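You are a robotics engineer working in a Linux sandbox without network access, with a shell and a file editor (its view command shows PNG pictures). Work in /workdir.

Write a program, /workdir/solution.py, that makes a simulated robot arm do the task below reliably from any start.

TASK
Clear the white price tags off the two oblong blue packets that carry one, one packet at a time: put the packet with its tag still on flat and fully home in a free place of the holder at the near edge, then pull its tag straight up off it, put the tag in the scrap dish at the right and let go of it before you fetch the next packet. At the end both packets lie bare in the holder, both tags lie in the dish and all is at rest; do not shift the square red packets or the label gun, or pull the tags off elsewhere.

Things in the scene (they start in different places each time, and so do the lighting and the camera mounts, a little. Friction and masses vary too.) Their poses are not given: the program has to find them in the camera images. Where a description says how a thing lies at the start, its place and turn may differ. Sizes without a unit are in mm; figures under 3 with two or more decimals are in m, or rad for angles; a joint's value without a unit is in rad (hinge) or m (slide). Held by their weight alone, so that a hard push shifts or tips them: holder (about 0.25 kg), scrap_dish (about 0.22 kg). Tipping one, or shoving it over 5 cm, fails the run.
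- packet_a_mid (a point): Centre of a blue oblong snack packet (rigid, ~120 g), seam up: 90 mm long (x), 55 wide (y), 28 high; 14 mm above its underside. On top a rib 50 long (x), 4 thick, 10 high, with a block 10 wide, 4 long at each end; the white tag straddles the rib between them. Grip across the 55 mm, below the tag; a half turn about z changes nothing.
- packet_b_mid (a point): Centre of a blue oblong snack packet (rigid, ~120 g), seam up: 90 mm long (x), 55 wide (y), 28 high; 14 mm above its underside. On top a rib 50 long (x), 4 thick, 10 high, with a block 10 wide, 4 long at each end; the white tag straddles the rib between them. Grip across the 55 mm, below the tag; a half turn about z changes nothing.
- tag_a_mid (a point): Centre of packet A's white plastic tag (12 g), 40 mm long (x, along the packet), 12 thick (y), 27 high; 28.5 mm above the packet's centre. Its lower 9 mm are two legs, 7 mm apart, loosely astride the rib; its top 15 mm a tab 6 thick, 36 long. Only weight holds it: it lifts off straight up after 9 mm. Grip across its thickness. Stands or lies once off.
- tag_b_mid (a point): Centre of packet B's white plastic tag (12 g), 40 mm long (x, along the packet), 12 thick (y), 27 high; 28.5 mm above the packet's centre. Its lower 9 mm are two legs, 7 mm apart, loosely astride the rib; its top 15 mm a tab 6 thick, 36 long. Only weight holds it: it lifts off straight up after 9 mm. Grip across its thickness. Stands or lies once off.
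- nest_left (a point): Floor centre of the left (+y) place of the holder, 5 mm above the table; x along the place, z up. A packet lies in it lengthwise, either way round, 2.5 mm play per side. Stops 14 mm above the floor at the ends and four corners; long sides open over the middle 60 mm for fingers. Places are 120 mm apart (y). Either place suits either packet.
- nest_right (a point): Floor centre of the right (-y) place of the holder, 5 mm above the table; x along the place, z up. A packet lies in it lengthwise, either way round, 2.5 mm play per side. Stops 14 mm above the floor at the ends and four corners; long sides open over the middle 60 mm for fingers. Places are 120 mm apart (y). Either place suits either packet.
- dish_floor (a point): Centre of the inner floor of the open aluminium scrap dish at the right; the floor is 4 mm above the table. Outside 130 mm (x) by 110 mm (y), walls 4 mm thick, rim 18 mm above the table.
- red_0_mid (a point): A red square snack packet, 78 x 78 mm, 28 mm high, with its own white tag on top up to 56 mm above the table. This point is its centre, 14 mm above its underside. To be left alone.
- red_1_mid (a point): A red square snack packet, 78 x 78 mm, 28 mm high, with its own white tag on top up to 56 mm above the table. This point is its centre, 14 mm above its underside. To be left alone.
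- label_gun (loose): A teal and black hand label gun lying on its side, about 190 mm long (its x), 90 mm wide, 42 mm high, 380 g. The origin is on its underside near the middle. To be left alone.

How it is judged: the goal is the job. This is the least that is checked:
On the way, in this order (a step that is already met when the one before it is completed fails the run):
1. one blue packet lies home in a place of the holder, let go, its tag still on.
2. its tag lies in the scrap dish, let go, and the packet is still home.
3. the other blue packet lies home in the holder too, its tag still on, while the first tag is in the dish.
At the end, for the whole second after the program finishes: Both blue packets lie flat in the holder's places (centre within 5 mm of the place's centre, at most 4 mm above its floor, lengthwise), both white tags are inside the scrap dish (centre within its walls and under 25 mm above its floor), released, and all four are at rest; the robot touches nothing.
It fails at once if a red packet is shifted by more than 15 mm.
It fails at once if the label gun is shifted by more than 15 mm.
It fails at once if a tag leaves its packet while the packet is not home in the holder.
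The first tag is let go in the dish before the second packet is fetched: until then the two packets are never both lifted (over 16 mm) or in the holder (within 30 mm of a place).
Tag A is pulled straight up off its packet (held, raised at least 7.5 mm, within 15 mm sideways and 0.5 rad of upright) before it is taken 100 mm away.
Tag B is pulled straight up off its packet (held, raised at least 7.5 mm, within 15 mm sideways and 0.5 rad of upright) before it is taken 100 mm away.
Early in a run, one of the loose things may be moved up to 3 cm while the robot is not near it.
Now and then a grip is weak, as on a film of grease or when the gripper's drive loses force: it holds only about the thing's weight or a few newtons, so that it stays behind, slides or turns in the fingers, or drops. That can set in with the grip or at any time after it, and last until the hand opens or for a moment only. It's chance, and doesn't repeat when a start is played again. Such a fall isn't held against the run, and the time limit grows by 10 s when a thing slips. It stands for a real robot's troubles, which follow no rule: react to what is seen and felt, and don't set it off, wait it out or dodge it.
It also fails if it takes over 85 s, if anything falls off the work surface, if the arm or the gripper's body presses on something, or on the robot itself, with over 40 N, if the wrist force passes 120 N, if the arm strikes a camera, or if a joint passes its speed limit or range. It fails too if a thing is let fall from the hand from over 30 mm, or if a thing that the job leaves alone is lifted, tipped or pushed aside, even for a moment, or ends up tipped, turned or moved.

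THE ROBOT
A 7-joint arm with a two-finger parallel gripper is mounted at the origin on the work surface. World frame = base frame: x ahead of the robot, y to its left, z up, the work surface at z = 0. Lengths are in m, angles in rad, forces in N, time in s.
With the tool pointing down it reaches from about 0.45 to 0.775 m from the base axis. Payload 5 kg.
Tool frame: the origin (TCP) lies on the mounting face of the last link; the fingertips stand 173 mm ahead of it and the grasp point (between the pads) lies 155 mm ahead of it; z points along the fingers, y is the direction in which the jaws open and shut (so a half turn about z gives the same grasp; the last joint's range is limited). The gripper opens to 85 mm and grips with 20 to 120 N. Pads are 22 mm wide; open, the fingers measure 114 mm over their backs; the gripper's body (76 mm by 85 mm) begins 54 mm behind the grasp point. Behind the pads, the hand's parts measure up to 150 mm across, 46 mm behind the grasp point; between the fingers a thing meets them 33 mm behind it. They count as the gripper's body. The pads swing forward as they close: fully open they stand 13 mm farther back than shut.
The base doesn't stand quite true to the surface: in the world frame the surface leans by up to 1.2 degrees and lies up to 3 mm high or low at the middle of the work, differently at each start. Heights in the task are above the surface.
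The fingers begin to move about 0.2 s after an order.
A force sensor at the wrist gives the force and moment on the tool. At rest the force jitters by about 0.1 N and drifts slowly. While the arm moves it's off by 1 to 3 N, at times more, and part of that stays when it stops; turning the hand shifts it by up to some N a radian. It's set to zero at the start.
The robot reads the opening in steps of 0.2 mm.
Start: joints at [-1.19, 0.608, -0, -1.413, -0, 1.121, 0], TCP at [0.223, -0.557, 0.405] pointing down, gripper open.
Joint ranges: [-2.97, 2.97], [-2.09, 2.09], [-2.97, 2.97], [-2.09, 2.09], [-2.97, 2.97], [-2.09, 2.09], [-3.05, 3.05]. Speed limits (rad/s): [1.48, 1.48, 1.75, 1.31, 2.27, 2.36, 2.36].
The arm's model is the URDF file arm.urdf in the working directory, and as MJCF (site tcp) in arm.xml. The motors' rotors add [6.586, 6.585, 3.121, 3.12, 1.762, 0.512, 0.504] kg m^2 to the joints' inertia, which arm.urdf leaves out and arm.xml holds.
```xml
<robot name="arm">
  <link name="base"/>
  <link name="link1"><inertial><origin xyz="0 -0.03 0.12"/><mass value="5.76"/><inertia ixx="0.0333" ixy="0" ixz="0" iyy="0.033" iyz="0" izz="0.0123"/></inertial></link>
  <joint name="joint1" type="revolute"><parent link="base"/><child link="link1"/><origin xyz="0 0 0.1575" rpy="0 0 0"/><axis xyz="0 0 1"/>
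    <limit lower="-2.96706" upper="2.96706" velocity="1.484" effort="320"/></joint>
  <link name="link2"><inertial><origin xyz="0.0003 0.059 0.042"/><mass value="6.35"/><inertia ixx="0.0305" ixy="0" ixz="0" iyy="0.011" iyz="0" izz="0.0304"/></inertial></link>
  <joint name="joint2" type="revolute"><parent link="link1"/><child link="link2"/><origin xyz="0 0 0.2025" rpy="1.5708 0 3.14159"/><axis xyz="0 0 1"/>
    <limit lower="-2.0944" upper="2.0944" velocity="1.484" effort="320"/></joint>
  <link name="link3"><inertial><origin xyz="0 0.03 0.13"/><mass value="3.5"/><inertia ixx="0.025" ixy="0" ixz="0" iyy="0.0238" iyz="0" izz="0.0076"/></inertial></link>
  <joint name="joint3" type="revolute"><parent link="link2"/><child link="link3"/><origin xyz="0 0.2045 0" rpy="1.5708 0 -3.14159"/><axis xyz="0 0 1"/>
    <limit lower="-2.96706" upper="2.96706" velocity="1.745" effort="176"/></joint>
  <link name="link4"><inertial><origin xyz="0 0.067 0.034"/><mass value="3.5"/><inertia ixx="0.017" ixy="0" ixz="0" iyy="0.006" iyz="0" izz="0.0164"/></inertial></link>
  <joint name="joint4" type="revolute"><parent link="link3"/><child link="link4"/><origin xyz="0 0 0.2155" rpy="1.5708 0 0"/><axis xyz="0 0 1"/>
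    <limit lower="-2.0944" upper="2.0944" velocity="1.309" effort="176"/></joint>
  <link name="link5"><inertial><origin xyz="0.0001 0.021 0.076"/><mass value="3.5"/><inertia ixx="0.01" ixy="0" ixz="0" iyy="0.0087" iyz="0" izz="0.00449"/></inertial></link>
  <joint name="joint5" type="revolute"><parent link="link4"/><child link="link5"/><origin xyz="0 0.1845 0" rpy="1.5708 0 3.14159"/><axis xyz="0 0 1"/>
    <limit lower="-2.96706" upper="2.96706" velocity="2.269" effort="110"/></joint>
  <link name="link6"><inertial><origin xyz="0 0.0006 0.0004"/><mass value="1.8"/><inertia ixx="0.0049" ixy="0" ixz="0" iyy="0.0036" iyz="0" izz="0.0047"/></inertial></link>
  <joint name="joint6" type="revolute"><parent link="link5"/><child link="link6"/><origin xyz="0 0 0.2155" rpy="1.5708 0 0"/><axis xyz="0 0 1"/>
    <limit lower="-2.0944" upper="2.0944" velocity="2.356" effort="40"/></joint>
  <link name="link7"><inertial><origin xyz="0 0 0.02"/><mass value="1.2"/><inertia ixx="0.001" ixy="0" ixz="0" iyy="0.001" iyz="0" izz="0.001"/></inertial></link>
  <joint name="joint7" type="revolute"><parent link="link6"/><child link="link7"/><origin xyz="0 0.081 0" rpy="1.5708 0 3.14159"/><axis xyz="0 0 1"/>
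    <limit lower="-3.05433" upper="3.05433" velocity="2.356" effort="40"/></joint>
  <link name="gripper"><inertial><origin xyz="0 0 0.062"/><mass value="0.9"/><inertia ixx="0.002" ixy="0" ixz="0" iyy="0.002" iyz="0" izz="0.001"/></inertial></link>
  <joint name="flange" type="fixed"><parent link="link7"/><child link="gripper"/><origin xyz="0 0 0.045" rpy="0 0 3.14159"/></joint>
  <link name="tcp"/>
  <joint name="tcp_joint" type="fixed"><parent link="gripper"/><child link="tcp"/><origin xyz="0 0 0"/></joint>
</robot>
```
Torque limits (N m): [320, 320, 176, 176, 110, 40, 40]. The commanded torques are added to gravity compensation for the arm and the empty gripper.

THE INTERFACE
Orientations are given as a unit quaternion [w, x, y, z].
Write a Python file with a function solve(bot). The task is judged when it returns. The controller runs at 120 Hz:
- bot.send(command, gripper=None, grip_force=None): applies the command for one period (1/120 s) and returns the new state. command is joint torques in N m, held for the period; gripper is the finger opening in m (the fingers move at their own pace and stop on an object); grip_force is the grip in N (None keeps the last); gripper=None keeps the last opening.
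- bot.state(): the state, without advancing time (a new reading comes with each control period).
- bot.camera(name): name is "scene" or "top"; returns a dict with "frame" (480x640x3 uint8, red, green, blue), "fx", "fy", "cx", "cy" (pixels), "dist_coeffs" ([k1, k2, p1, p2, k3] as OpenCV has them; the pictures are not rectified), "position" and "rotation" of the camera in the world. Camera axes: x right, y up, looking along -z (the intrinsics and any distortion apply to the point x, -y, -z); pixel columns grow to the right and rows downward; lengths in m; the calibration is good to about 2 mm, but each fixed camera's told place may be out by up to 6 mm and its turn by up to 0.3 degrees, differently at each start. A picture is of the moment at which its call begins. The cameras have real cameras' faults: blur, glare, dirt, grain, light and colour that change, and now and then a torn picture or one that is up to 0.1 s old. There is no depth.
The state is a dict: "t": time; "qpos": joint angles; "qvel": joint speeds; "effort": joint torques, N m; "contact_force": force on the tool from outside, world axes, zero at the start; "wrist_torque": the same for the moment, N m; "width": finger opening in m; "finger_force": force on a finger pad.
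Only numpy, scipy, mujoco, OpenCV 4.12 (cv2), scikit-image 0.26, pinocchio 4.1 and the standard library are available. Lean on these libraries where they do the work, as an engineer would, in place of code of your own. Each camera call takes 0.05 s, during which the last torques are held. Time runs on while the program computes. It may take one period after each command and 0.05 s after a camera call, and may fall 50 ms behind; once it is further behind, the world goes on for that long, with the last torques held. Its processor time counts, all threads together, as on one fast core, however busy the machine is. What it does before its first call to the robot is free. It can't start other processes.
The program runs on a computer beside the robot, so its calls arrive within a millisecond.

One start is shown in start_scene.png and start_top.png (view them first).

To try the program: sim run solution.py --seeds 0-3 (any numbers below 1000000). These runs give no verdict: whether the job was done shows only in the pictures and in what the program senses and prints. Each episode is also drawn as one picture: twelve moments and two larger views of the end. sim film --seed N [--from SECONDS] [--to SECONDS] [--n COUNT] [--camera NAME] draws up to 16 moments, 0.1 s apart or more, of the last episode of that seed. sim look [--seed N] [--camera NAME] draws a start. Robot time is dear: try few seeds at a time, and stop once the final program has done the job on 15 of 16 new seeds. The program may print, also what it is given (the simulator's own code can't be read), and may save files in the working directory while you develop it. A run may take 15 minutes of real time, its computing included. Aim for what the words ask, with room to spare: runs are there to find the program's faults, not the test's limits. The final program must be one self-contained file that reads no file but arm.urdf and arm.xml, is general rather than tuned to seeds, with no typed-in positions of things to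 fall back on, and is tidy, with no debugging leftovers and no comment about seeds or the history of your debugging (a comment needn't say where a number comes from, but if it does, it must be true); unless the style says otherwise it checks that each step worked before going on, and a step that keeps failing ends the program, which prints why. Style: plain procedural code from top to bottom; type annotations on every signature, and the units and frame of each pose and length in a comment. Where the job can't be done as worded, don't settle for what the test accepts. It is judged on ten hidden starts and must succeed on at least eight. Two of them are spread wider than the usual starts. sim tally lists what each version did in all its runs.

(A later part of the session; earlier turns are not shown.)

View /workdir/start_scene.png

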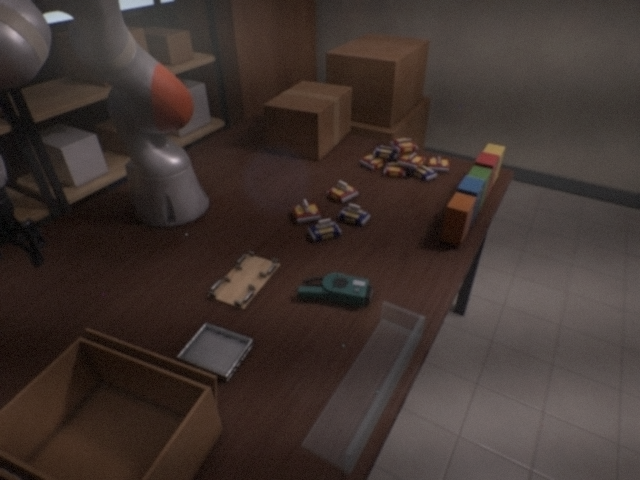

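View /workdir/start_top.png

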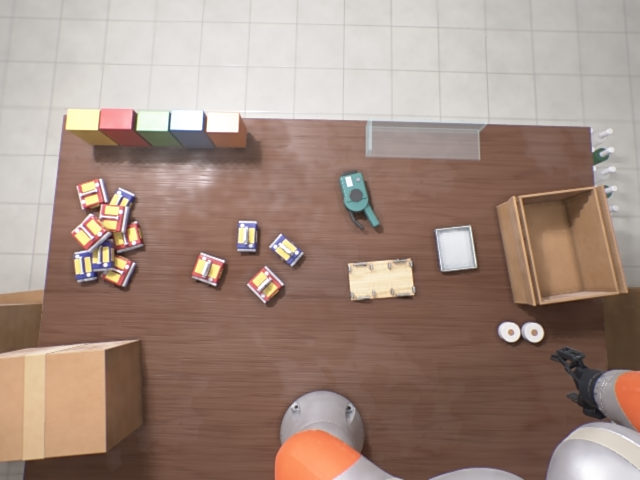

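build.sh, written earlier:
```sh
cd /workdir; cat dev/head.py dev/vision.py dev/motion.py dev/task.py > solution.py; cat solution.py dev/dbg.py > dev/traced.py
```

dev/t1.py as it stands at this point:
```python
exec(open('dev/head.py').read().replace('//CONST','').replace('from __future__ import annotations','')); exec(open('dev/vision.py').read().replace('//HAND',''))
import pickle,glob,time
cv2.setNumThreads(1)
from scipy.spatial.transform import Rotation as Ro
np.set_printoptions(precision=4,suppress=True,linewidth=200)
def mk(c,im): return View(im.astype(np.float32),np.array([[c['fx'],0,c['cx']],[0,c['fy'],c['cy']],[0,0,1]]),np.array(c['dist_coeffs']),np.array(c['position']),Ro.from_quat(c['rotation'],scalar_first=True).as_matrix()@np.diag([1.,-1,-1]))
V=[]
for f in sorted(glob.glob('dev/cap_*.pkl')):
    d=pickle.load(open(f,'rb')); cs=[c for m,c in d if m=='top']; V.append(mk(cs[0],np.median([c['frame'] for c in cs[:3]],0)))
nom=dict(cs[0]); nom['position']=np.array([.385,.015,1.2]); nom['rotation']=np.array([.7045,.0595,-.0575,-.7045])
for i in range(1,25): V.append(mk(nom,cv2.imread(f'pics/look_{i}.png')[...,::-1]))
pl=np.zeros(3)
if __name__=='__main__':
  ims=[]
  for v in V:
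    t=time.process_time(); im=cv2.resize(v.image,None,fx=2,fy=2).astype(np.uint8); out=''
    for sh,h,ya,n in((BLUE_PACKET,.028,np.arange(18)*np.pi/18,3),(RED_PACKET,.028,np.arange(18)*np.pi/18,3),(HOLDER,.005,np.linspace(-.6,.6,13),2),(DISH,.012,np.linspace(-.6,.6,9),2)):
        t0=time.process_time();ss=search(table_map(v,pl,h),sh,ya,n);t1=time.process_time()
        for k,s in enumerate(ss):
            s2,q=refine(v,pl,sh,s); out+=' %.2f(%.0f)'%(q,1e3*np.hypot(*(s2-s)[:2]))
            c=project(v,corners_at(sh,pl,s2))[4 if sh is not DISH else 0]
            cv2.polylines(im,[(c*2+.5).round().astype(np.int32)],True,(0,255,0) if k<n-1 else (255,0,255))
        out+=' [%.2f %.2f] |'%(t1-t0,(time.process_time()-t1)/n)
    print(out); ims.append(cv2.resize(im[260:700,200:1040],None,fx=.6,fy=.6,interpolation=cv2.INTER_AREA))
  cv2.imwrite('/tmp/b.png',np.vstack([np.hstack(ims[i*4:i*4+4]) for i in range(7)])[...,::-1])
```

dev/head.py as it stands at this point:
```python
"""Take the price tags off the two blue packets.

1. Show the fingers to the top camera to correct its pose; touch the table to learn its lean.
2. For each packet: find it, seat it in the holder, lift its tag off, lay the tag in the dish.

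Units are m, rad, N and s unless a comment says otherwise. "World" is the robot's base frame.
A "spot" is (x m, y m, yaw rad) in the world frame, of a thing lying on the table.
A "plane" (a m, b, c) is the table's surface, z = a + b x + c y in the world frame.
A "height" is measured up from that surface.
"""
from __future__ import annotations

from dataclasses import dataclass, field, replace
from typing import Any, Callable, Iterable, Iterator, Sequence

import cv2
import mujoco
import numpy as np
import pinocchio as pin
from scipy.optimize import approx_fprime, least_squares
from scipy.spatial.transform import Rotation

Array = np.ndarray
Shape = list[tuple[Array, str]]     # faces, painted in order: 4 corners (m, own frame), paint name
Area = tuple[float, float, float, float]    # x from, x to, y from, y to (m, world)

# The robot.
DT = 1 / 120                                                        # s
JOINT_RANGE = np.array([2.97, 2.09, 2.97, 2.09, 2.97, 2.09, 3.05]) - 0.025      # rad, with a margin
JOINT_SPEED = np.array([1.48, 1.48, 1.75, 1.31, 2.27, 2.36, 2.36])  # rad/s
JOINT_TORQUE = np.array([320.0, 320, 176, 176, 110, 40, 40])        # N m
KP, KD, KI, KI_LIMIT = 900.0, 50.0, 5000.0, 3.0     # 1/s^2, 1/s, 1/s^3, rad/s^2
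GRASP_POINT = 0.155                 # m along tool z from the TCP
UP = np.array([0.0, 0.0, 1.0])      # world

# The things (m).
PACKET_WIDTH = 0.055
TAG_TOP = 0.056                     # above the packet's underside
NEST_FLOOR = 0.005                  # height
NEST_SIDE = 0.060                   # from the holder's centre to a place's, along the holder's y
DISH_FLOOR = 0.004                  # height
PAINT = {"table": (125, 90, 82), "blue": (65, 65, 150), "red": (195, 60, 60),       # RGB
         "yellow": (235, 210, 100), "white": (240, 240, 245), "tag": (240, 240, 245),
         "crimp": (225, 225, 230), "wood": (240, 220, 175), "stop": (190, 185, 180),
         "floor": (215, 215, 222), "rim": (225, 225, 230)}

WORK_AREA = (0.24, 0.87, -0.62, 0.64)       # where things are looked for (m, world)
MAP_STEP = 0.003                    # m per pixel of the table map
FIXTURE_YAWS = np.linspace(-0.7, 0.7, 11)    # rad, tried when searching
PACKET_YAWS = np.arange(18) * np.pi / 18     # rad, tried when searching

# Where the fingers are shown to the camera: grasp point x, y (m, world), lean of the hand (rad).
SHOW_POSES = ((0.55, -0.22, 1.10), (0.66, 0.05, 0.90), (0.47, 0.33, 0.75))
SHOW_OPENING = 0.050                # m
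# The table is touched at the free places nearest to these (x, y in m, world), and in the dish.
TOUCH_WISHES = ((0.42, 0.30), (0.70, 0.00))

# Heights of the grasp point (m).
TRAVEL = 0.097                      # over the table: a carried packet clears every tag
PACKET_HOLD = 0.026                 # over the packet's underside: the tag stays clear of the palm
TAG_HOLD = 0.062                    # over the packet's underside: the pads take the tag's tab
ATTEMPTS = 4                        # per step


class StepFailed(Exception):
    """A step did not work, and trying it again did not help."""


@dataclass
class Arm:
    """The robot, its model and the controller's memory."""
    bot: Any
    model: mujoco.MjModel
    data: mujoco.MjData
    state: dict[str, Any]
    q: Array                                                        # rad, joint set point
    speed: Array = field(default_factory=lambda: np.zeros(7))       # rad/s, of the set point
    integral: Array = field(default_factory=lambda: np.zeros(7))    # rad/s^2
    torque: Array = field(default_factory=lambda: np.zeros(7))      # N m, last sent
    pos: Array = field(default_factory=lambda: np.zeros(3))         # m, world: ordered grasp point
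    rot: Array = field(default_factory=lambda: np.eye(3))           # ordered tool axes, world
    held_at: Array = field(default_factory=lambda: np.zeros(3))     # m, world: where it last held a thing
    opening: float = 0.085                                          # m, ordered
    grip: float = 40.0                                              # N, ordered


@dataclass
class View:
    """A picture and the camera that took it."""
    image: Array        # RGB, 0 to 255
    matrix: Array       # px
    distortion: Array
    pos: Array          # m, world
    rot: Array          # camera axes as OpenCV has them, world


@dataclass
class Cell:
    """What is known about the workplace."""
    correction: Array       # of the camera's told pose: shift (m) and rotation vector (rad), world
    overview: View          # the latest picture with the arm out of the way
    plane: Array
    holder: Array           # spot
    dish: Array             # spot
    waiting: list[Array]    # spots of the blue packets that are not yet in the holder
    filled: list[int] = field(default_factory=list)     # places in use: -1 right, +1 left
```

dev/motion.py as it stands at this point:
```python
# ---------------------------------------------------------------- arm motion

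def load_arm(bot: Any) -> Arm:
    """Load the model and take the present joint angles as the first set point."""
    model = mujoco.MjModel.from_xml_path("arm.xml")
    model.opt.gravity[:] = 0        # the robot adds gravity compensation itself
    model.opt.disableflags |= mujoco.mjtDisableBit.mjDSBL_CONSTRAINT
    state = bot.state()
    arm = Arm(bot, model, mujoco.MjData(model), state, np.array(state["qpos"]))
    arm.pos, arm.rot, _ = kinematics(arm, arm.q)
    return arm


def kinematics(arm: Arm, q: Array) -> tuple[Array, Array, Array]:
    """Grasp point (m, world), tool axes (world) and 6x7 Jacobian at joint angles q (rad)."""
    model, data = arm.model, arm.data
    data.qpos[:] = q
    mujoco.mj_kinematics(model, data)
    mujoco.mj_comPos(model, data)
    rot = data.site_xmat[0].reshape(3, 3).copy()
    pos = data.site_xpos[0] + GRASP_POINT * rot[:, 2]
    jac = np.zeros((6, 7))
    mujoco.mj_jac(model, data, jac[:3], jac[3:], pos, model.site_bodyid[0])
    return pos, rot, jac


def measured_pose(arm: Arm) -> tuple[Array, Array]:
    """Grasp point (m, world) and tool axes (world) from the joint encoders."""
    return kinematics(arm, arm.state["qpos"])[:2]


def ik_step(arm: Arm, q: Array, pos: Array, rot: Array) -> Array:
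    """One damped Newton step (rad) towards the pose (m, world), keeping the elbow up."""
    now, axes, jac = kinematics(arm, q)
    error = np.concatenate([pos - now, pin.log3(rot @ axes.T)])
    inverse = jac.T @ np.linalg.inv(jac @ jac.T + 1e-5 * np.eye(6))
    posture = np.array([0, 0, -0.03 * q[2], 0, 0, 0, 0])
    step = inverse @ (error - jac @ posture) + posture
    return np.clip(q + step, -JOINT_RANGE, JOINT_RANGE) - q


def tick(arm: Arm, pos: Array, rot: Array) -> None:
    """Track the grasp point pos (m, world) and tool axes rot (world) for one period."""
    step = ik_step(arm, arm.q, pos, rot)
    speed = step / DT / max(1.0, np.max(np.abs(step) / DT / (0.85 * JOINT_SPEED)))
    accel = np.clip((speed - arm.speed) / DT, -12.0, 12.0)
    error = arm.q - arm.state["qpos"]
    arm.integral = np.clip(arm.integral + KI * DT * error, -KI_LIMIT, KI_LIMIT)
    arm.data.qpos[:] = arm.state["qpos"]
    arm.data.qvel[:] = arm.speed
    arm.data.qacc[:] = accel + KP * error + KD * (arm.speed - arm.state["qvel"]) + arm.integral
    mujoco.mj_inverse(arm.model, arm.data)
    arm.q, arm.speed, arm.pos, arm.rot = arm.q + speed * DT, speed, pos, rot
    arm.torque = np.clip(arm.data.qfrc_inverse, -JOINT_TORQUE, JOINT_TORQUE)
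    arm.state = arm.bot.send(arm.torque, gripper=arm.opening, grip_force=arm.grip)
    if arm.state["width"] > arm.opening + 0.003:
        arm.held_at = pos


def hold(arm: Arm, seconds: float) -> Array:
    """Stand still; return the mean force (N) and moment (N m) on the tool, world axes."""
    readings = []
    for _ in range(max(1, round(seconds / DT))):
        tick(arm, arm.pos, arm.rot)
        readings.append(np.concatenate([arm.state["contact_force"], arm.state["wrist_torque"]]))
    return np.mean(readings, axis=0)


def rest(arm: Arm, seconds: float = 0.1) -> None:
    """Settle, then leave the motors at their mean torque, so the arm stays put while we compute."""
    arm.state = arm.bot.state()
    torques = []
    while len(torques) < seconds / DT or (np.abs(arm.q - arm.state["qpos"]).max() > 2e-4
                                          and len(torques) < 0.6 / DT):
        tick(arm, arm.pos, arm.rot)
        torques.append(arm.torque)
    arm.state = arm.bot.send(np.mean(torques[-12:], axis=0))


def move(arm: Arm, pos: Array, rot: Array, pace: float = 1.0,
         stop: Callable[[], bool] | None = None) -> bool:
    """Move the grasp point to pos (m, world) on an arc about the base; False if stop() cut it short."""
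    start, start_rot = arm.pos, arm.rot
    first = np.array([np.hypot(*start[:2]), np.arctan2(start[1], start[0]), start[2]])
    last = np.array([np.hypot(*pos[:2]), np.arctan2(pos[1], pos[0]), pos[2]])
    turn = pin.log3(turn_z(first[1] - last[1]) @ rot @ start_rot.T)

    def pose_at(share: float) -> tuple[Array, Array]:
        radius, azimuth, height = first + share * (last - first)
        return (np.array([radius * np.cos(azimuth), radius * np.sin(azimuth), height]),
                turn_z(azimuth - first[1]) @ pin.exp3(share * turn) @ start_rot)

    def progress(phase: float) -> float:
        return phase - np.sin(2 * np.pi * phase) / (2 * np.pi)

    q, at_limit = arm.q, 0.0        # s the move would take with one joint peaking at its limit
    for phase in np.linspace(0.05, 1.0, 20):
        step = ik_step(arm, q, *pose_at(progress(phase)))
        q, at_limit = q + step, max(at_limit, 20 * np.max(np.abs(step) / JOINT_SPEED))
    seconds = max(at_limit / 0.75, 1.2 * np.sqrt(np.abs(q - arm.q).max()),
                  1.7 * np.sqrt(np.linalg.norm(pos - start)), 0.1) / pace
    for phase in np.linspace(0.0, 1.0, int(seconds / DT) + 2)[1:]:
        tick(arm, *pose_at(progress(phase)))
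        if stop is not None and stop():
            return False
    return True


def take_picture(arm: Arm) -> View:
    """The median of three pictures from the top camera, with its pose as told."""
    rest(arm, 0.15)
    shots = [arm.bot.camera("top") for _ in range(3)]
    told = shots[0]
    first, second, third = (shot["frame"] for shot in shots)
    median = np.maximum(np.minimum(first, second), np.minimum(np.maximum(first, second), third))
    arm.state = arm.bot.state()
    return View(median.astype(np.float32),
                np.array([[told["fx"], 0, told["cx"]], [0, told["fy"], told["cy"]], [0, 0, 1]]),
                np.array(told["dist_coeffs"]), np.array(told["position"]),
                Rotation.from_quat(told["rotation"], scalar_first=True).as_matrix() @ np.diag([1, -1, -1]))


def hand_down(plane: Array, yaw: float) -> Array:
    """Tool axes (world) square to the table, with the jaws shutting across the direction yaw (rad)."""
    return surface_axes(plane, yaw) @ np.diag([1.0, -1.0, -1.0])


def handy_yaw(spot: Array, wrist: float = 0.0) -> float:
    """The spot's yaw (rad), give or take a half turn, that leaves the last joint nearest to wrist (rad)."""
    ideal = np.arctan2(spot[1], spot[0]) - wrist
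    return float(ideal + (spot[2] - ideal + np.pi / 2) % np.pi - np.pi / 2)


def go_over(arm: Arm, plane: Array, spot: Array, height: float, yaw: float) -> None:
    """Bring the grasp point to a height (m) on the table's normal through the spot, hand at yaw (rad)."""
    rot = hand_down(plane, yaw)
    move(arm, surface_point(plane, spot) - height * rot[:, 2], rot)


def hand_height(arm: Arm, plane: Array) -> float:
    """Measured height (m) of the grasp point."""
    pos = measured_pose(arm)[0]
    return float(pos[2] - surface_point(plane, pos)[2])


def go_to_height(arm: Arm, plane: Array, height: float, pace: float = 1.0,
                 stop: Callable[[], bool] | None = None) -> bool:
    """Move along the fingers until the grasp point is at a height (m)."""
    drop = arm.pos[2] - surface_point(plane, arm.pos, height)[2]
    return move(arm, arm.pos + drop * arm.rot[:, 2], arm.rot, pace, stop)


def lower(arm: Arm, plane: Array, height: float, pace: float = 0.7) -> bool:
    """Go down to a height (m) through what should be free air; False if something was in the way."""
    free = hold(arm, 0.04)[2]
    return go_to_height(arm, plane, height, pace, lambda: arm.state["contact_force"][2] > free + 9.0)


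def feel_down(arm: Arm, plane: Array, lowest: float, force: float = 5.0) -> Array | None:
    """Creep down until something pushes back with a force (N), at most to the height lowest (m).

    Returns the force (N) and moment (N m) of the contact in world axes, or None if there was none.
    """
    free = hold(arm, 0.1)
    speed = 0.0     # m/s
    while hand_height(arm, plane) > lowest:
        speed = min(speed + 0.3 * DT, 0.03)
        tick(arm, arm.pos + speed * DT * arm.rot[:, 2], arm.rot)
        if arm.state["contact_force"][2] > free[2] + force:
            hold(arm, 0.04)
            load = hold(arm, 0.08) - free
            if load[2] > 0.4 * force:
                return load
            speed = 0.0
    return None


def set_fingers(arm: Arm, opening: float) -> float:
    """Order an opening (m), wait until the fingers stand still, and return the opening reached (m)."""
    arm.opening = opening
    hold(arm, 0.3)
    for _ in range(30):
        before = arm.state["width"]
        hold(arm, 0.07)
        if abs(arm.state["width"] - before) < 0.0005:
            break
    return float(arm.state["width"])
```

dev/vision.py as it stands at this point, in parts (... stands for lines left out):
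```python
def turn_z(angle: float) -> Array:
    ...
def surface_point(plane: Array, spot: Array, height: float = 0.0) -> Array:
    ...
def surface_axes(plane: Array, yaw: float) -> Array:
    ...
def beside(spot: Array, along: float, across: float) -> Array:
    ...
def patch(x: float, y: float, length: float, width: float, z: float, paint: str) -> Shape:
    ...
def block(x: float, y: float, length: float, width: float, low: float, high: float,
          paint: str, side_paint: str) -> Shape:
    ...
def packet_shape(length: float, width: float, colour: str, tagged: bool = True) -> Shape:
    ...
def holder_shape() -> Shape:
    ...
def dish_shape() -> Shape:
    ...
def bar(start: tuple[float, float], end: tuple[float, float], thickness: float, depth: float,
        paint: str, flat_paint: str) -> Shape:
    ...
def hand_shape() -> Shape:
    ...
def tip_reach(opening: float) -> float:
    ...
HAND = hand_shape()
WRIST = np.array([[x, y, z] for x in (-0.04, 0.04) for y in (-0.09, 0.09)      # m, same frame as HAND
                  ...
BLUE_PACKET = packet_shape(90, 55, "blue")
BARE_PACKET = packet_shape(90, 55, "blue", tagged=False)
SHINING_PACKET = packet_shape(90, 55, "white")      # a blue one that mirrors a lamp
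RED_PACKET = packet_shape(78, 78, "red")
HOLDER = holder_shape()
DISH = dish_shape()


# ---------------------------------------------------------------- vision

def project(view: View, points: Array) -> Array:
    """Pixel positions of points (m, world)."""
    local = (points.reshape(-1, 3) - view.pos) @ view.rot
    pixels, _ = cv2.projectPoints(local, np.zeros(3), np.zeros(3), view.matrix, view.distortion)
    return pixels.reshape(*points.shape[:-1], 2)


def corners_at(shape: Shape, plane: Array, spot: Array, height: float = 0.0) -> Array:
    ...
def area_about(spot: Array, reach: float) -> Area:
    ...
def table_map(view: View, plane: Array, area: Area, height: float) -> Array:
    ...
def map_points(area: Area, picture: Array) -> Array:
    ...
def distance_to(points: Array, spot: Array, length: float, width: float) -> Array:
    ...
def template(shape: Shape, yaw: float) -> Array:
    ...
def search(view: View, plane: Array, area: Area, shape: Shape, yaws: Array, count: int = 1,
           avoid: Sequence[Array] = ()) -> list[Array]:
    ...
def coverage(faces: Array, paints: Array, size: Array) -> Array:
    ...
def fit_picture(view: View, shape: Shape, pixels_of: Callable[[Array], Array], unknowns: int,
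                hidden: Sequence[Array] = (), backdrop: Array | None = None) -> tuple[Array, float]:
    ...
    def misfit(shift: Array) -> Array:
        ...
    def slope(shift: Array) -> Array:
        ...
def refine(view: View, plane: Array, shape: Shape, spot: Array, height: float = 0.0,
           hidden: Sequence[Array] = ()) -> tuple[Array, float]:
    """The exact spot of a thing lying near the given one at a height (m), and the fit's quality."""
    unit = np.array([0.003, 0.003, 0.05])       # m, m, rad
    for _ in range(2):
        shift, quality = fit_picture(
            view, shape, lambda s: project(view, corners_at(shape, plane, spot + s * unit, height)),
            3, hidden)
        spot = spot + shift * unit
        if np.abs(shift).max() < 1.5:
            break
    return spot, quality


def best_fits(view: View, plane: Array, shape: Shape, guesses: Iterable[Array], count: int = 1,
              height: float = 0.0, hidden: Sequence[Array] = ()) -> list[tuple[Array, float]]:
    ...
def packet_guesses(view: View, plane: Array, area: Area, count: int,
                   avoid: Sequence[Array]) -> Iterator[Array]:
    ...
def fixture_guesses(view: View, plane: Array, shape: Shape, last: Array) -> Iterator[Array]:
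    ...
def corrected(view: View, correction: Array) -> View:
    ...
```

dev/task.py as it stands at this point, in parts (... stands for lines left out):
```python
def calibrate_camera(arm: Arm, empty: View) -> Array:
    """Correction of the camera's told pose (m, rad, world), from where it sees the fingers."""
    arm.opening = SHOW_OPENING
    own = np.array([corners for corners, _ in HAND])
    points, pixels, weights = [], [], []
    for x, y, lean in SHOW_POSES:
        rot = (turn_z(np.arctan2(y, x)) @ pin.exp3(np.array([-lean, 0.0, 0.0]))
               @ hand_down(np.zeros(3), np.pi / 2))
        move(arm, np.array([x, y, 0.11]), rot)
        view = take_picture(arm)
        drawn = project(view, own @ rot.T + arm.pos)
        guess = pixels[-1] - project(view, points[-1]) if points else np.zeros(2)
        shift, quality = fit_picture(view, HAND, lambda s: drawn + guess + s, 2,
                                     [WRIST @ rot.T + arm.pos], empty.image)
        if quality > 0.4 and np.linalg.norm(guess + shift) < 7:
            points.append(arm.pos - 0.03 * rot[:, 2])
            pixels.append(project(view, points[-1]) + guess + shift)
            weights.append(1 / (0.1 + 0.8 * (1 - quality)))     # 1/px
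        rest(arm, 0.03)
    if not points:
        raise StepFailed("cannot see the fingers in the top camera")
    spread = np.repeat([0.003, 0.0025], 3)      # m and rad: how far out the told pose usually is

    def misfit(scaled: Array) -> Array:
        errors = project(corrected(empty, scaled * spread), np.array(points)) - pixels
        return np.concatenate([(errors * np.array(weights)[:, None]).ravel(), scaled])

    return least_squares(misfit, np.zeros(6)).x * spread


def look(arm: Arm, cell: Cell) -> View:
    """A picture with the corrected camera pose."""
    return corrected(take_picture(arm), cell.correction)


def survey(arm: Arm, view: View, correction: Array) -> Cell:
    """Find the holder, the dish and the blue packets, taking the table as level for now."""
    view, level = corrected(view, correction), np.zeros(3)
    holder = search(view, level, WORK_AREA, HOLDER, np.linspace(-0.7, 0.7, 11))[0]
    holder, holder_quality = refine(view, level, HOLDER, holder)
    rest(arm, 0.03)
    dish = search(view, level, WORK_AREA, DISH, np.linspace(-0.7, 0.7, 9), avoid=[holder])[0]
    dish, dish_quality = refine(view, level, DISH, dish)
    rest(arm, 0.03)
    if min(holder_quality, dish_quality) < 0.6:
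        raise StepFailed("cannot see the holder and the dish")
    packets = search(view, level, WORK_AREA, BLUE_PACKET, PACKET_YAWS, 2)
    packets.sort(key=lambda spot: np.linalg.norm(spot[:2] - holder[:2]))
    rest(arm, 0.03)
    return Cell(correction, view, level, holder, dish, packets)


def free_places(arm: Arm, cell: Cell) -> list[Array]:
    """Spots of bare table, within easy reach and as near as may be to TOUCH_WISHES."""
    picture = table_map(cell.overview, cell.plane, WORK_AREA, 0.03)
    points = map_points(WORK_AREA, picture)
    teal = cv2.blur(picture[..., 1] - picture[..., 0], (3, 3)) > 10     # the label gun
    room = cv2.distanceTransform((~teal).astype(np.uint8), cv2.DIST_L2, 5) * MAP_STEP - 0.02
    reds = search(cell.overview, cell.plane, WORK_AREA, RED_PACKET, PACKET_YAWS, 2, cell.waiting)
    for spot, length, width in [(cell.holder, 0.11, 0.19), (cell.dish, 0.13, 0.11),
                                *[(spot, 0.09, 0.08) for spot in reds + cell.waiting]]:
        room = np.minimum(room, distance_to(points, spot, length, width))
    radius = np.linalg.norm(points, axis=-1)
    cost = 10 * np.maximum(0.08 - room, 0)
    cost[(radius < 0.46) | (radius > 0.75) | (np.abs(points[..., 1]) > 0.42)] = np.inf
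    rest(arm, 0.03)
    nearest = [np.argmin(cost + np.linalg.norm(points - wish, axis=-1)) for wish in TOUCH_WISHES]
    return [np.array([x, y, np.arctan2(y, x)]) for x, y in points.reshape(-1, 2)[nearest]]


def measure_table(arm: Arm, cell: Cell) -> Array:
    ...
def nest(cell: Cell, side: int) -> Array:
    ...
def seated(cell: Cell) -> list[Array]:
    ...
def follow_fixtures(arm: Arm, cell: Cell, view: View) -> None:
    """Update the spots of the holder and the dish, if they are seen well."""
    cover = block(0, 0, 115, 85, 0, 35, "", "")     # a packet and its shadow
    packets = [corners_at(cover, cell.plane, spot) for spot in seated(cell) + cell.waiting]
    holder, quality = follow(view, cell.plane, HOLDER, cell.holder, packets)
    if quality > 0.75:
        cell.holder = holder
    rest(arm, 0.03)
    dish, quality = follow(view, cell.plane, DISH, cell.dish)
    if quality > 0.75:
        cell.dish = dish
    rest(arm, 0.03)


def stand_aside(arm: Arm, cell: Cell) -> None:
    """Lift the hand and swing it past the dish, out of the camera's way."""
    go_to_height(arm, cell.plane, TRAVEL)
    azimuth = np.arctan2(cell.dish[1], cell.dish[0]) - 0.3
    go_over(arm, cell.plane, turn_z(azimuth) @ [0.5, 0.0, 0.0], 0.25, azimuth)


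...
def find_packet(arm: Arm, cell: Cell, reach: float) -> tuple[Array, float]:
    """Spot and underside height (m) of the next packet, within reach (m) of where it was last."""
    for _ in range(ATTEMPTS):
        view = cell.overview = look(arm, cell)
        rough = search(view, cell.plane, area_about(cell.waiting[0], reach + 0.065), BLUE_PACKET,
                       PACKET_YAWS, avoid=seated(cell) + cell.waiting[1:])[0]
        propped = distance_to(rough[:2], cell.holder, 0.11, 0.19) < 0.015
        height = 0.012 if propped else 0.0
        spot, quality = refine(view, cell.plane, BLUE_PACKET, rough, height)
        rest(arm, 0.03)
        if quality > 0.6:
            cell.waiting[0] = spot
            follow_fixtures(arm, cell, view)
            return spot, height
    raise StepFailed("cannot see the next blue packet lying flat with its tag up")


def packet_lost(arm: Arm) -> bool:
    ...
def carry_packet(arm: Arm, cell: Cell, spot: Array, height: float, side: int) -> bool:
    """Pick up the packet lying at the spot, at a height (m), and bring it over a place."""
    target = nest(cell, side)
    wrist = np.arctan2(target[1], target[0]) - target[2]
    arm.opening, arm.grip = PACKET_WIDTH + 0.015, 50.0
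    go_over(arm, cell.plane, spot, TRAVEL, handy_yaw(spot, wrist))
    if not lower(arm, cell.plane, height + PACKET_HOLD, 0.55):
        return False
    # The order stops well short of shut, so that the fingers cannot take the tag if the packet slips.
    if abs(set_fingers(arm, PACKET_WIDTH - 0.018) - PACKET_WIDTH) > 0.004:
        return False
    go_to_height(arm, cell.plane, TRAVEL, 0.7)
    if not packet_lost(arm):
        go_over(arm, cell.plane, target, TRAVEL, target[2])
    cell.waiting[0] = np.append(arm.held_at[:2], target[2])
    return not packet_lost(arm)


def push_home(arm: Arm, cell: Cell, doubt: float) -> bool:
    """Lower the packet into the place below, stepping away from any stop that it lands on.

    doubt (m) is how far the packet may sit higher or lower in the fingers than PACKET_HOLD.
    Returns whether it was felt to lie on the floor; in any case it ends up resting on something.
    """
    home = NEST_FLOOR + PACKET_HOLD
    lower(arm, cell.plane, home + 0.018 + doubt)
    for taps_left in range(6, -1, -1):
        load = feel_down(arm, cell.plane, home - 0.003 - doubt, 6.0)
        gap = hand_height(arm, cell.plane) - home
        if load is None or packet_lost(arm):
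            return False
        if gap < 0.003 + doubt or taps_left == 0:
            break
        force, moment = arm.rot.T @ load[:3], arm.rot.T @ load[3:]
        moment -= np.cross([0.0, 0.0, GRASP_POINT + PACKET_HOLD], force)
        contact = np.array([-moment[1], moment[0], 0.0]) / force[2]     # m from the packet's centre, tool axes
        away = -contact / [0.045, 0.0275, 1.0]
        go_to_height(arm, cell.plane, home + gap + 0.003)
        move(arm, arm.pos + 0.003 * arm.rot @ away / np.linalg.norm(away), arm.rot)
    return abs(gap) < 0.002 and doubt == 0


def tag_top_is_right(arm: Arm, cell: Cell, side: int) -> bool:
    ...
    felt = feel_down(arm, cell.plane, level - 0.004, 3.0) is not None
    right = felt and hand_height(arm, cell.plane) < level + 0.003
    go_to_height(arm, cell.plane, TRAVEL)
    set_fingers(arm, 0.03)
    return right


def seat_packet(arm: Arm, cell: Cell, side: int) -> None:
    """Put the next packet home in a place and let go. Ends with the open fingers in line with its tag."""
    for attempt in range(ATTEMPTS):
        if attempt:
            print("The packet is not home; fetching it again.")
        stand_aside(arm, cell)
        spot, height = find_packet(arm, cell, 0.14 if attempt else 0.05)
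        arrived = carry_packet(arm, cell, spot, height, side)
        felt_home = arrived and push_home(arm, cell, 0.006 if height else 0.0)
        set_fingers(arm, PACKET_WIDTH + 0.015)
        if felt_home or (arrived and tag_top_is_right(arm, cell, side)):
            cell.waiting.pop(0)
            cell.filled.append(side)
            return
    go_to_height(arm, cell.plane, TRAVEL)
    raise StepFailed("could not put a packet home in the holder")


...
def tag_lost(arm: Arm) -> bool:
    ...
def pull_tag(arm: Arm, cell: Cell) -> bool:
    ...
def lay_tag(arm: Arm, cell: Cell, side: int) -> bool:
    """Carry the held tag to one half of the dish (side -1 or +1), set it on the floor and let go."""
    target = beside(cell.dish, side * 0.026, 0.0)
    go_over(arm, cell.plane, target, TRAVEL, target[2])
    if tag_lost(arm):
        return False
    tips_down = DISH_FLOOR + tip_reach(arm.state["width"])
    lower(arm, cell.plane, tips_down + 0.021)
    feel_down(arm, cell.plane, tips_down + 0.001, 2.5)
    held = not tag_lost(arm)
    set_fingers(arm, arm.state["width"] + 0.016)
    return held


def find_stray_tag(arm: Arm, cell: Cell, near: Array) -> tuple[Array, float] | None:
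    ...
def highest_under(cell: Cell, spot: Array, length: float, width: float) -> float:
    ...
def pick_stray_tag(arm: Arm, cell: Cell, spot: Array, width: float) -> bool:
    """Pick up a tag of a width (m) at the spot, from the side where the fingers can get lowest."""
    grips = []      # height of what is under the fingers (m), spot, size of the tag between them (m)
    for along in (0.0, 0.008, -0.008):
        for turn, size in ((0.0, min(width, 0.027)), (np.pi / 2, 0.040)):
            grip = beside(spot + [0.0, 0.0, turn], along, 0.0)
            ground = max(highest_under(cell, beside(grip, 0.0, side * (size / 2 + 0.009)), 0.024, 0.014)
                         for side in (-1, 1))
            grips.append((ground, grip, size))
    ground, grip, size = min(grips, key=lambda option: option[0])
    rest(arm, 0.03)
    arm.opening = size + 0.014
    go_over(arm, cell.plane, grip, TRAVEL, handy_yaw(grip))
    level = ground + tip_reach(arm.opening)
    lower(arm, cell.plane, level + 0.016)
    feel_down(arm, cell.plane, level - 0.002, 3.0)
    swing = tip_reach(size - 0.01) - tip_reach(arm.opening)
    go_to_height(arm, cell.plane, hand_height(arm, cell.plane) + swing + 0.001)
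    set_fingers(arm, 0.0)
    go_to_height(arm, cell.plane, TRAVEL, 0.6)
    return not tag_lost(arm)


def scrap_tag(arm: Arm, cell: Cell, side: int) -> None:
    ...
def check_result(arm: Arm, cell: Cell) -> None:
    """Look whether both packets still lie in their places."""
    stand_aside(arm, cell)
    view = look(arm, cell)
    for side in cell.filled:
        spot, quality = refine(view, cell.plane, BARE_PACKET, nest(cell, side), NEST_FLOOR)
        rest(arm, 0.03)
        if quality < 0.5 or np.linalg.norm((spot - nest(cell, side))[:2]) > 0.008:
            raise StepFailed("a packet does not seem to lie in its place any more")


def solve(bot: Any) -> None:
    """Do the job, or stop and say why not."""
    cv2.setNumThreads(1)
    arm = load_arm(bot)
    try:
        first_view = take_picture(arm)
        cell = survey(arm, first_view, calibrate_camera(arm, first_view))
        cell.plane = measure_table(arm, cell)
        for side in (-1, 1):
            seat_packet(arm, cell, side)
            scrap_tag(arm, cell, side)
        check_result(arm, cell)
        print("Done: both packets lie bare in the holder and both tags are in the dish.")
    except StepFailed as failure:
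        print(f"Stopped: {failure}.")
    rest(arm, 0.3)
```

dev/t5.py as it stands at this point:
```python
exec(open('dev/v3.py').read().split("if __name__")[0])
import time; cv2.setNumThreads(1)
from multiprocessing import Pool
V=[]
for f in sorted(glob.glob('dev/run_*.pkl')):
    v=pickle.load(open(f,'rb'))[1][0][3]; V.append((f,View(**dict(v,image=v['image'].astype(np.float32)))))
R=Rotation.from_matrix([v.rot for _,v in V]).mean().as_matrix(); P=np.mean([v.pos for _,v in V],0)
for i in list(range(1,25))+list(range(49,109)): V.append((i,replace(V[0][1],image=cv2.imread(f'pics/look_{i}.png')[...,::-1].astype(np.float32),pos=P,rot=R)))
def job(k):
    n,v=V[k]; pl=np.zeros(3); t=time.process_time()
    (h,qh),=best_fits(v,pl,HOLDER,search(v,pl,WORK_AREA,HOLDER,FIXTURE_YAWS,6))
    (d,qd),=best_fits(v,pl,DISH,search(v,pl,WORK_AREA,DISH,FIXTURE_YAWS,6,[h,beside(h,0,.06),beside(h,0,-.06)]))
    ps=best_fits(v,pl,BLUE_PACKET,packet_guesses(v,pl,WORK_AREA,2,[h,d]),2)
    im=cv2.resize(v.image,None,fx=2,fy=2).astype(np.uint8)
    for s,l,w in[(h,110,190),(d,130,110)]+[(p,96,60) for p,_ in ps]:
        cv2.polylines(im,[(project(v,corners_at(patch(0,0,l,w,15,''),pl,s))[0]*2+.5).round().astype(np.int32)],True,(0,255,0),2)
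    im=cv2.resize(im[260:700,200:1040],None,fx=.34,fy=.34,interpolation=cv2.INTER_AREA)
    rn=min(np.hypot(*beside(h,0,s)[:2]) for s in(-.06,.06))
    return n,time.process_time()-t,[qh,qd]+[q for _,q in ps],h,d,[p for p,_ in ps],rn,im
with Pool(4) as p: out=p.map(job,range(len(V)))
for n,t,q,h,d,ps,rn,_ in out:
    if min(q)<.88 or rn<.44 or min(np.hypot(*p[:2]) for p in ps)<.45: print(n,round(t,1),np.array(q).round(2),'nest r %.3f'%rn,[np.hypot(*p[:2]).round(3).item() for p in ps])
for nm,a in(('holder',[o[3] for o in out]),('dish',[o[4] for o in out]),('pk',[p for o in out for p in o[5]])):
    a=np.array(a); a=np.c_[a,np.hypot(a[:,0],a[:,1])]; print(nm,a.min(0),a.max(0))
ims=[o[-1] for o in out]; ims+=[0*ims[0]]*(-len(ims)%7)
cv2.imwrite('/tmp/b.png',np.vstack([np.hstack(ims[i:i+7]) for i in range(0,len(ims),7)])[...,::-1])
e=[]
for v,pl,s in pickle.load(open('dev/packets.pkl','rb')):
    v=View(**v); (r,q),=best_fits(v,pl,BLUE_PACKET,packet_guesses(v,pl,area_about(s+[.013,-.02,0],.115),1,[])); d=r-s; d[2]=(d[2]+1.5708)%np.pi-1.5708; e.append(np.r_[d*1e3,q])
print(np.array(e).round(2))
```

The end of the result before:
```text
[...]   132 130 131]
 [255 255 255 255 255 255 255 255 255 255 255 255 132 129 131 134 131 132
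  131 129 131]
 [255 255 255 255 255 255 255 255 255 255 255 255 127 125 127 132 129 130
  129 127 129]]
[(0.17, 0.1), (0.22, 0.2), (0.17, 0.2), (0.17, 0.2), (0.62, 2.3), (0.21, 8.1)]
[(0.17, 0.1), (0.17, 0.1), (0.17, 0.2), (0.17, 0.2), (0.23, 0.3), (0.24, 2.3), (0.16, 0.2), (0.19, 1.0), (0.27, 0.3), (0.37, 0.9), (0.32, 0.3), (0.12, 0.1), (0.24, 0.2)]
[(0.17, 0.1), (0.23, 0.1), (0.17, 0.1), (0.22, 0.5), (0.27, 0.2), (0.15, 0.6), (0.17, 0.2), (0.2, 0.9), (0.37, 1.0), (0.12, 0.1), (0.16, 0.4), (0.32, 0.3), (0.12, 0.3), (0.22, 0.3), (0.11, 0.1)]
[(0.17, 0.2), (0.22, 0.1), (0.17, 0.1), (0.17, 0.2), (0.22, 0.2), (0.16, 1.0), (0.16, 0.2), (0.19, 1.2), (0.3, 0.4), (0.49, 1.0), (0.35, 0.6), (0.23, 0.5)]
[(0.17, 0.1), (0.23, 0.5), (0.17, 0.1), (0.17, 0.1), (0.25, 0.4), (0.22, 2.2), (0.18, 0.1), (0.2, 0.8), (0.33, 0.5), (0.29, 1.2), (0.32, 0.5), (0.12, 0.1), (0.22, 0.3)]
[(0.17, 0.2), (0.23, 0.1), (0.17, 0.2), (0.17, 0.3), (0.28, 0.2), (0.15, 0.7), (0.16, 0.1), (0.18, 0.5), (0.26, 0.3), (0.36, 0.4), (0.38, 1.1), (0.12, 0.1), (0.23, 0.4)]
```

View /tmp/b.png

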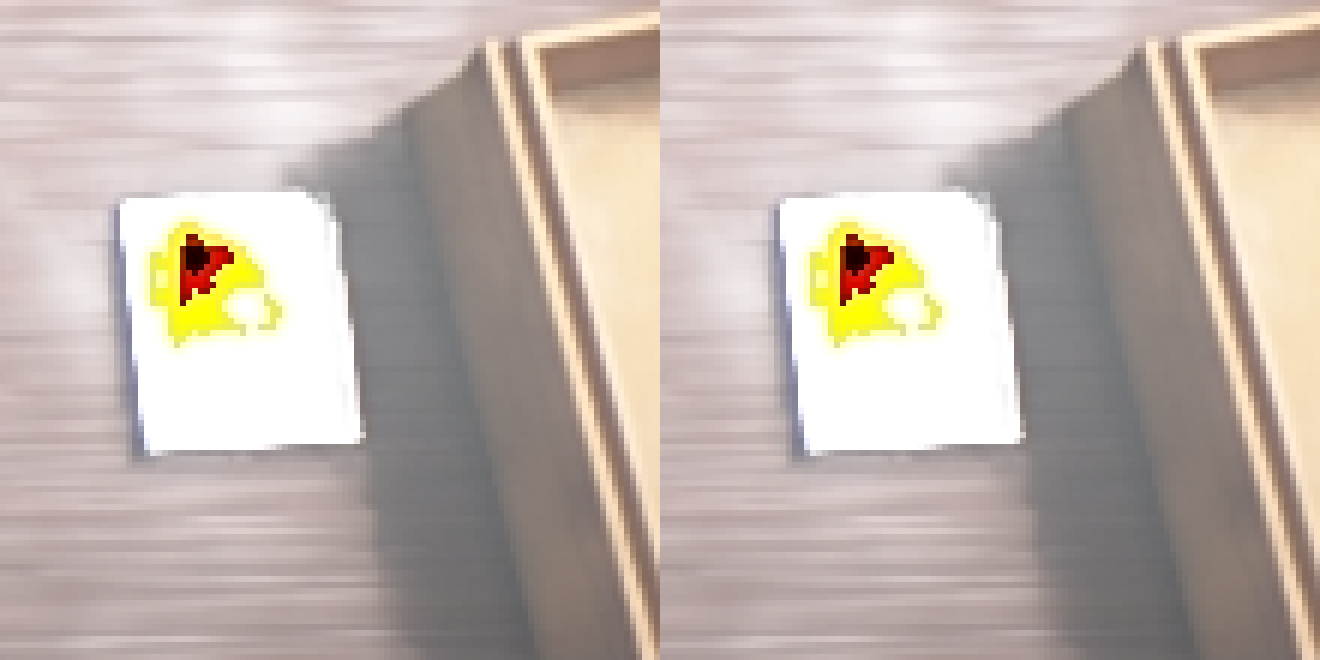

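```bash
cd /workdir; python3 - <<'E'
exec(open('dev/ed.py').read())
h='dev/head.py';v='dev/vision.py';t='dev/task.py';m='dev/motion.py'
sub(h,("UP = np","WRIST_BACK = 0.281                  # m from the grasp point back to the wrist's centre\nWRIST_NEAREST = 0.428               # m from the base axis: any nearer and the elbow meets its limit\nUP = np"),
("    opening: float = 0.085 ","    pitch: float = 0.0                                              # rad, lean of the hand about tool y\n    opening: float = 0.085 "),
("PACKET_HOLD = 0.026 ","PACKET_HOLD = 0.027 "),("TRAVEL = 0.097 ","TRAVEL = 0.098 "))
between(m,'def rest(','def move(','''def rest(arm: Arm) -> None:
    """Settle, then leave the motors at their mean torque, so the arm stays put while we compute."""
    arm.state = arm.bot.state()
    for _ in range(72):
        if np.abs(arm.q - arm.state["qpos"]).max() < 3e-4 and np.abs(arm.state["qvel"]).max() < 0.006:
            break
        tick(arm, arm.pos, arm.rot)
    torques = []
    for _ in range(12):
        tick(arm, arm.pos, arm.rot)
        torques.append(arm.torque)
    arm.state = arm.bot.send(np.mean(torques, axis=0))


def paced(arm: Arm, guesses: Iterable[Array]) -> Iterator[Array]:
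    """Pass the guesses on, steadying the arm before the work on each."""
    for guess in guesses:
        rest(arm)
        yield guess


''')
sub(m,("    rest(arm, 0.15)\n","    hold(arm, 0.05)\n    rest(arm)\n"),
("    return View(median.astype(np.float32),","    return View(mend_highlights(median).astype(np.float32),"),
("    drop = arm.pos[2] - surface_point(plane, arm.pos, height)[2]\n    return move(arm, arm.pos + drop * arm.rot[:, 2], arm.rot, pace, stop)",
 "    rise = surface_point(plane, arm.pos, height)[2] - arm.pos[2]\n    return move(arm, arm.pos + rise * surface_axes(plane, 0.0)[:, 2], arm.rot, pace, stop)"),
("Move along the fingers until","Move square to the table until"),
("    speed = 0.0     # m/s\n","    normal, speed = surface_axes(plane, 0.0)[:, 2], 0.0     # world; m/s\n"),
("arm.pos + speed * DT * arm.rot[:, 2]","arm.pos - speed * DT * normal"),
("0.3 * DT, 0.03)","0.3 * DT, 0.025)"))
between(m,'def go_over','def hand_height','''def lean_needed(wrist: Array) -> float:
    """How far (rad) the hand must lean outwards if its wrist would be at this point (m, world)."""
    return max(0.0, WRIST_NEAREST - float(np.hypot(*wrist[:2]))) / WRIST_BACK


def go_over(arm: Arm, plane: Array, spot: Array, height: float, yaw: float) -> None:
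    """Bring the grasp point to a height (m) on the table's normal through the spot, hand at yaw (rad)."""
    pos = surface_point(plane, spot) + height * surface_axes(plane, 0.0)[:, 2]
    rot = hand_down(plane, yaw) @ pin.exp3(np.array([0.0, -arm.pitch, 0.0]))
    sideways = np.cross(UP, pos) / np.hypot(*pos[:2])
    move(arm, pos, pin.exp3(lean_needed(pos - WRIST_BACK * rot[:, 2]) * sideways) @ rot)


''')
sub(v,('def project(','''def mend_highlights(image: Array) -> Array:
    """Paint white the garish blotches that the camera makes of its very brightest highlights."""
    burnt = ((image.max(axis=2) > 245) & (image.min(axis=2) < 15)).astype(np.uint8)
    burnt = cv2.morphologyEx(burnt, cv2.MORPH_OPEN, np.ones((3, 3), np.uint8))
    burnt = cv2.morphologyEx(burnt, cv2.MORPH_CLOSE, np.ones((15, 15), np.uint8))
    return np.where(cv2.dilate(burnt, np.ones((5, 5), np.uint8))[..., None], 255, image)


def project('''),
("    for _ in range(2):\n        shift","    for _ in range(3):\n        shift"),("max() < 1.5","max() < 0.5"))
between(t,'def survey','def free_places','''def survey(arm: Arm, view: View, correction: Array) -> Cell:
    """Find the holder, the dish and the blue packets, taking the table as level for now."""
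    view, level = corrected(view, correction), np.zeros(3)
    spots: list[Array] = []
    for name, shape, count in (("the holder", HOLDER, 1), ("the dish", DISH, 1),
                               ("two blue packets", BLUE_PACKET, 2)):
        rest(arm)
        guesses = (packet_guesses(view, level, WORK_AREA, count, spots) if shape is BLUE_PACKET
                   else search(view, level, WORK_AREA, shape, FIXTURE_YAWS, 6, spots))
        fits = best_fits(view, level, shape, paced(arm, guesses), count)
        if len(fits) < count or fits[-1][1] < 0.6:
            raise StepFailed(f"cannot see {name}")
        spots += [spot for spot, _ in fits]
    holder, dish, *packets = spots
    packets.sort(key=lambda spot: np.linalg.norm(spot[:2] - holder[:2]))
    rest(arm)
    return Cell(correction, view, level, holder, dish, packets)


''')
between(t,'    holder, quality = follow','def stand_aside','''    guesses = paced(arm, fixture_guesses(view, cell.plane, HOLDER, cell.holder))
    holder, holder_quality = best_fits(view, cell.plane, HOLDER, guesses, hidden=packets)[0]
    guesses = paced(arm, fixture_guesses(view, cell.plane, DISH, cell.dish))
    dish, dish_quality = best_fits(view, cell.plane, DISH, guesses)[0]
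    cell.holder = holder if holder_quality > 0.65 else cell.holder
    cell.dish = dish if dish_quality > 0.65 else cell.dish
    rest(arm)


''')
between(t,'        rough = search(view, cell.plane, area_about(cell.waiting','    raise StepFailed("cannot see the next','''        guesses = packet_guesses(view, cell.plane, area_about(cell.waiting[0], reach + 0.065), 1,
                                 seated(cell) + cell.waiting[1:])
        spot, quality = best_fits(view, cell.plane, BLUE_PACKET, paced(arm, guesses))[0]
        height = 0.0
        if distance_to(spot[:2], cell.holder, 0.11, 0.19) < 0.015:      # propped on the holder
            height = 0.012
            spot, quality = best_fits(view, cell.plane, BLUE_PACKET, paced(arm, [spot]), height=height)[0]
        if quality > 0.55:
            cell.waiting[0] = spot
            follow_fixtures(arm, cell, view)
            return spot, height
''')
between(t,'def push_home','def seat_packet','''def push_home(arm: Arm, cell: Cell) -> bool:
    """Lower the packet into the place below, stepping away from any stop that it lands on.

    Returns whether it was felt to stop at the height of the floor.
    """
    home = NEST_FLOOR + PACKET_HOLD     # m, height of the grasp point
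    axes = surface_axes(cell.plane, cell.holder[2])
    lower(arm, cell.plane, home + 0.020)
    load = feel_down(arm, cell.plane, home - 0.009, 3.0)
    for _ in range(7):
        if load is None or packet_lost(arm) or hand_height(arm, cell.plane) < home + 0.011:
            break
        lever = GRASP_POINT * arm.rot[:, 2] - PACKET_HOLD * axes[:, 2]      # m, world: TCP to underside
        force, moment = axes.T @ load[:3], axes.T @ (load[3:] - np.cross(lever, load[:3]))
        contact = np.array([-moment[1], moment[0], 0.0]) / force[2]         # m from its centre, holder axes
        away = -contact / [0.045, 0.0275, 1.0]
        go_to_height(arm, cell.plane, hand_height(arm, cell.plane) + 0.003)
        move(arm, arm.pos + 0.003 * axes @ away / np.linalg.norm(away), arm.rot)
        load = feel_down(arm, cell.plane, home - 0.009, 3.0)
    if load is not None and hand_height(arm, cell.plane) > home + 0.002:
        feel_down(arm, cell.plane, home - 0.002, 5.0)       # levels a packet that has turned in the fingers
    return load is not None and not packet_lost(arm) and abs(hand_height(arm, cell.plane) - home) < 0.002


def tag_top_is_right(arm: Arm, cell: Cell) -> bool:
    """Touch the tag of the packet below the hand: only if the packet is home is its top this low."""
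    level = NEST_FLOOR + TAG_TOP + tip_reach(0.0) + 0.011 * arm.pitch       # m, height of the grasp point
    go_to_height(arm, cell.plane, level + 0.022)
    set_fingers(arm, 0.0)
    felt = feel_down(arm, cell.plane, level - 0.004, 3.0) is not None
    right = felt and hand_height(arm, cell.plane) < level + 0.0025
    go_to_height(arm, cell.plane, TRAVEL)
    set_fingers(arm, 0.03)
    return right


''')
sub(t,("push_home(arm, cell, 0.006 if height else 0.0)","push_home(arm, cell) and height == 0"),("tag_top_is_right(arm, cell, side)","tag_top_is_right(arm, cell)"),
("PACKET_WIDTH + 0.015, 50.0\n","PACKET_WIDTH + 0.015, 45.0\n    arm.pitch = 1.15 * lean_needed(target)      # the packet then stays level at a place close to the base\n"),
("beside(cell.dish, side * 0.026, 0.0)","beside(cell.dish, side * 0.020, side * 0.014)"),("to one half of the dish","to one corner of the dish"),
("    arm.opening = size + 0.014\n","    arm.opening, arm.pitch = size + 0.014, 0.0\n"),
("quality < 0.5 or","quality < 0.4 or"))
s=open(t).read().replace("rest(arm, 0.03)","rest(arm)").replace("rest(arm, 0.3)","hold(arm, 0.3)\n    rest(arm)");open(t,'w').write(s)
E
sh dev/build.sh; sed -i "s/\[...,::-1\].astype(np.float32),pos/[...,::-1].astype(np.float32),pos/; s/image=cv2.imread(f'pics\/look_{i}.png')\[...,::-1\]/image=mend_highlights(cv2.imread(f'pics\/look_{i}.png')[...,::-1])/; s/,\[h,beside(h,0,.06),beside(h,0,-.06)\]/,[h]/" dev/t5.py;  export OMP_NUM_THREADS=1 OPENBLAS_NUM_THREADS=1; python3 dev/t5.py
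python3 - <<'E'
import cv2,time,solution as s,numpy as np
for i in list(range(1,25))+list(range(49,109)):
    a=cv2.imread(f'pics/look_{i}.png'); t=time.time(); b=s.mend_highlights(a); t=time.time()-t
    n=(a!=b).any(2)[150:380,150:540].sum()
    if n: print(i,n,t)
E
```

```text
dev/run_3704328.pkl 1.4 [0.92 0.95 0.95 0.94] nest r 0.418 [0.646, 0.641]
dev/run_3733893.pkl 5.2 [0.95 0.96 0.89 0.83] nest r 0.467 [0.62, 0.704]
dev/run_3734710.pkl 4.6 [0.97 0.96 0.92 0.88] nest r 0.429 [0.663, 0.612]
dev/run_4262339.pkl 1.3 [0.96 0.98 0.93 0.91] nest r 0.430 [0.675, 0.574]
5 4.0 [0.98 0.98 0.9  0.88] nest r 0.501 [0.689, 0.553]
7 4.7 [0.87 0.93 0.95 0.91] nest r 0.423 [0.638, 0.628]
13 1.4 [0.96 0.95 0.93 0.9 ] nest r 0.452 [0.66, 0.419]
14 4.3 [0.97 0.97 0.92 0.87] nest r 0.446 [0.673, 0.627]
51 2.5 [0.97 0.75 0.96 0.93] nest r 0.557 [0.664, 0.522]
55 1.3 [0.98 0.97 0.95 0.95] nest r 0.425 [0.609, 0.641]
57 1.4 [0.96 0.97 0.97 0.94] nest r 0.440 [0.705, 0.641]
59 1.1 [0.94 0.96 0.95 0.94] nest r 0.421 [0.705, 0.67]
60 1.4 [0.96 0.92 0.96 0.95] nest r 0.414 [0.613, 0.567]
76 1.5 [0.94 0.94 0.95 0.94] nest r 0.411 [0.514, 0.6]
82 3.9 [0.94 0.91 0.96 0.8 ] nest r 0.423 [0.692, 0.479]
89 1.3 [0.96 0.98 0.96 0.91] nest r 0.507 [0.443, 0.613]
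94 1.1 [0.96 0.99 0.95 0.94] nest r 0.420 [0.621, 0.661]
97 1.3 [0.93 0.89 0.97 0.93] nest r 0.429 [0.561, 0.639]
102 1.1 [0.94 0.97 0.97 0.95] nest r 0.419 [0.585, 0.648]
holder [ 0.3973 -0.2454 -0.201   0.4196] [0.5861 0.0206 0.2158 0.6129]
dish [ 0.3872 -0.4602 -0.2016  0.471 ] [ 0.6177 -0.077   0.2093  0.7288]
pk [ 0.3568 -0.0021 -0.1058  0.4188] [0.7251 0.49   3.0379 0.7255]
[[  0.36  -0.13  -2.56   0.89]
 [ -0.22   5.64  55.24   0.91]
 [  0.46  -0.22   6.04   0.96]
 [  0.16   0.38   7.3    0.91]
 [  0.08  -0.63   2.23   0.95]
 [ -0.15   3.99  -9.4    0.88]
 [  0.28  -0.12  -1.72   0.83]
 [ -0.27   0.19 -10.76   0.91]
 [ -0.93   0.37  13.01   0.91]
 [  0.24  -0.13  -1.24   0.94]
 [  0.01  -0.02   3.09   0.95]
 [ -0.79   1.11   5.58   0.91]
 [ -0.04  -0.02   1.38   0.95]
 [ -0.39  -0.27   6.62   0.95]
 [ -1.06  -1.03   5.4    0.87]
 [ -0.61   0.29  -0.85   0.92]
 [ -0.1   -0.18   4.05   0.96]
 [ -0.1   -0.35   1.4    0.97]
 [  0.35   0.14   9.01   0.93]
 [  0.04  -0.1  -11.66   0.95]
 [ -0.22   0.87   0.16   0.92]
 [ -0.26  -0.52   1.08   0.93]
 [  1.96  -0.26 -16.3    0.96]
 [ -0.46   0.83   2.74   0.94]]
51 56 0.0171811580657959
```

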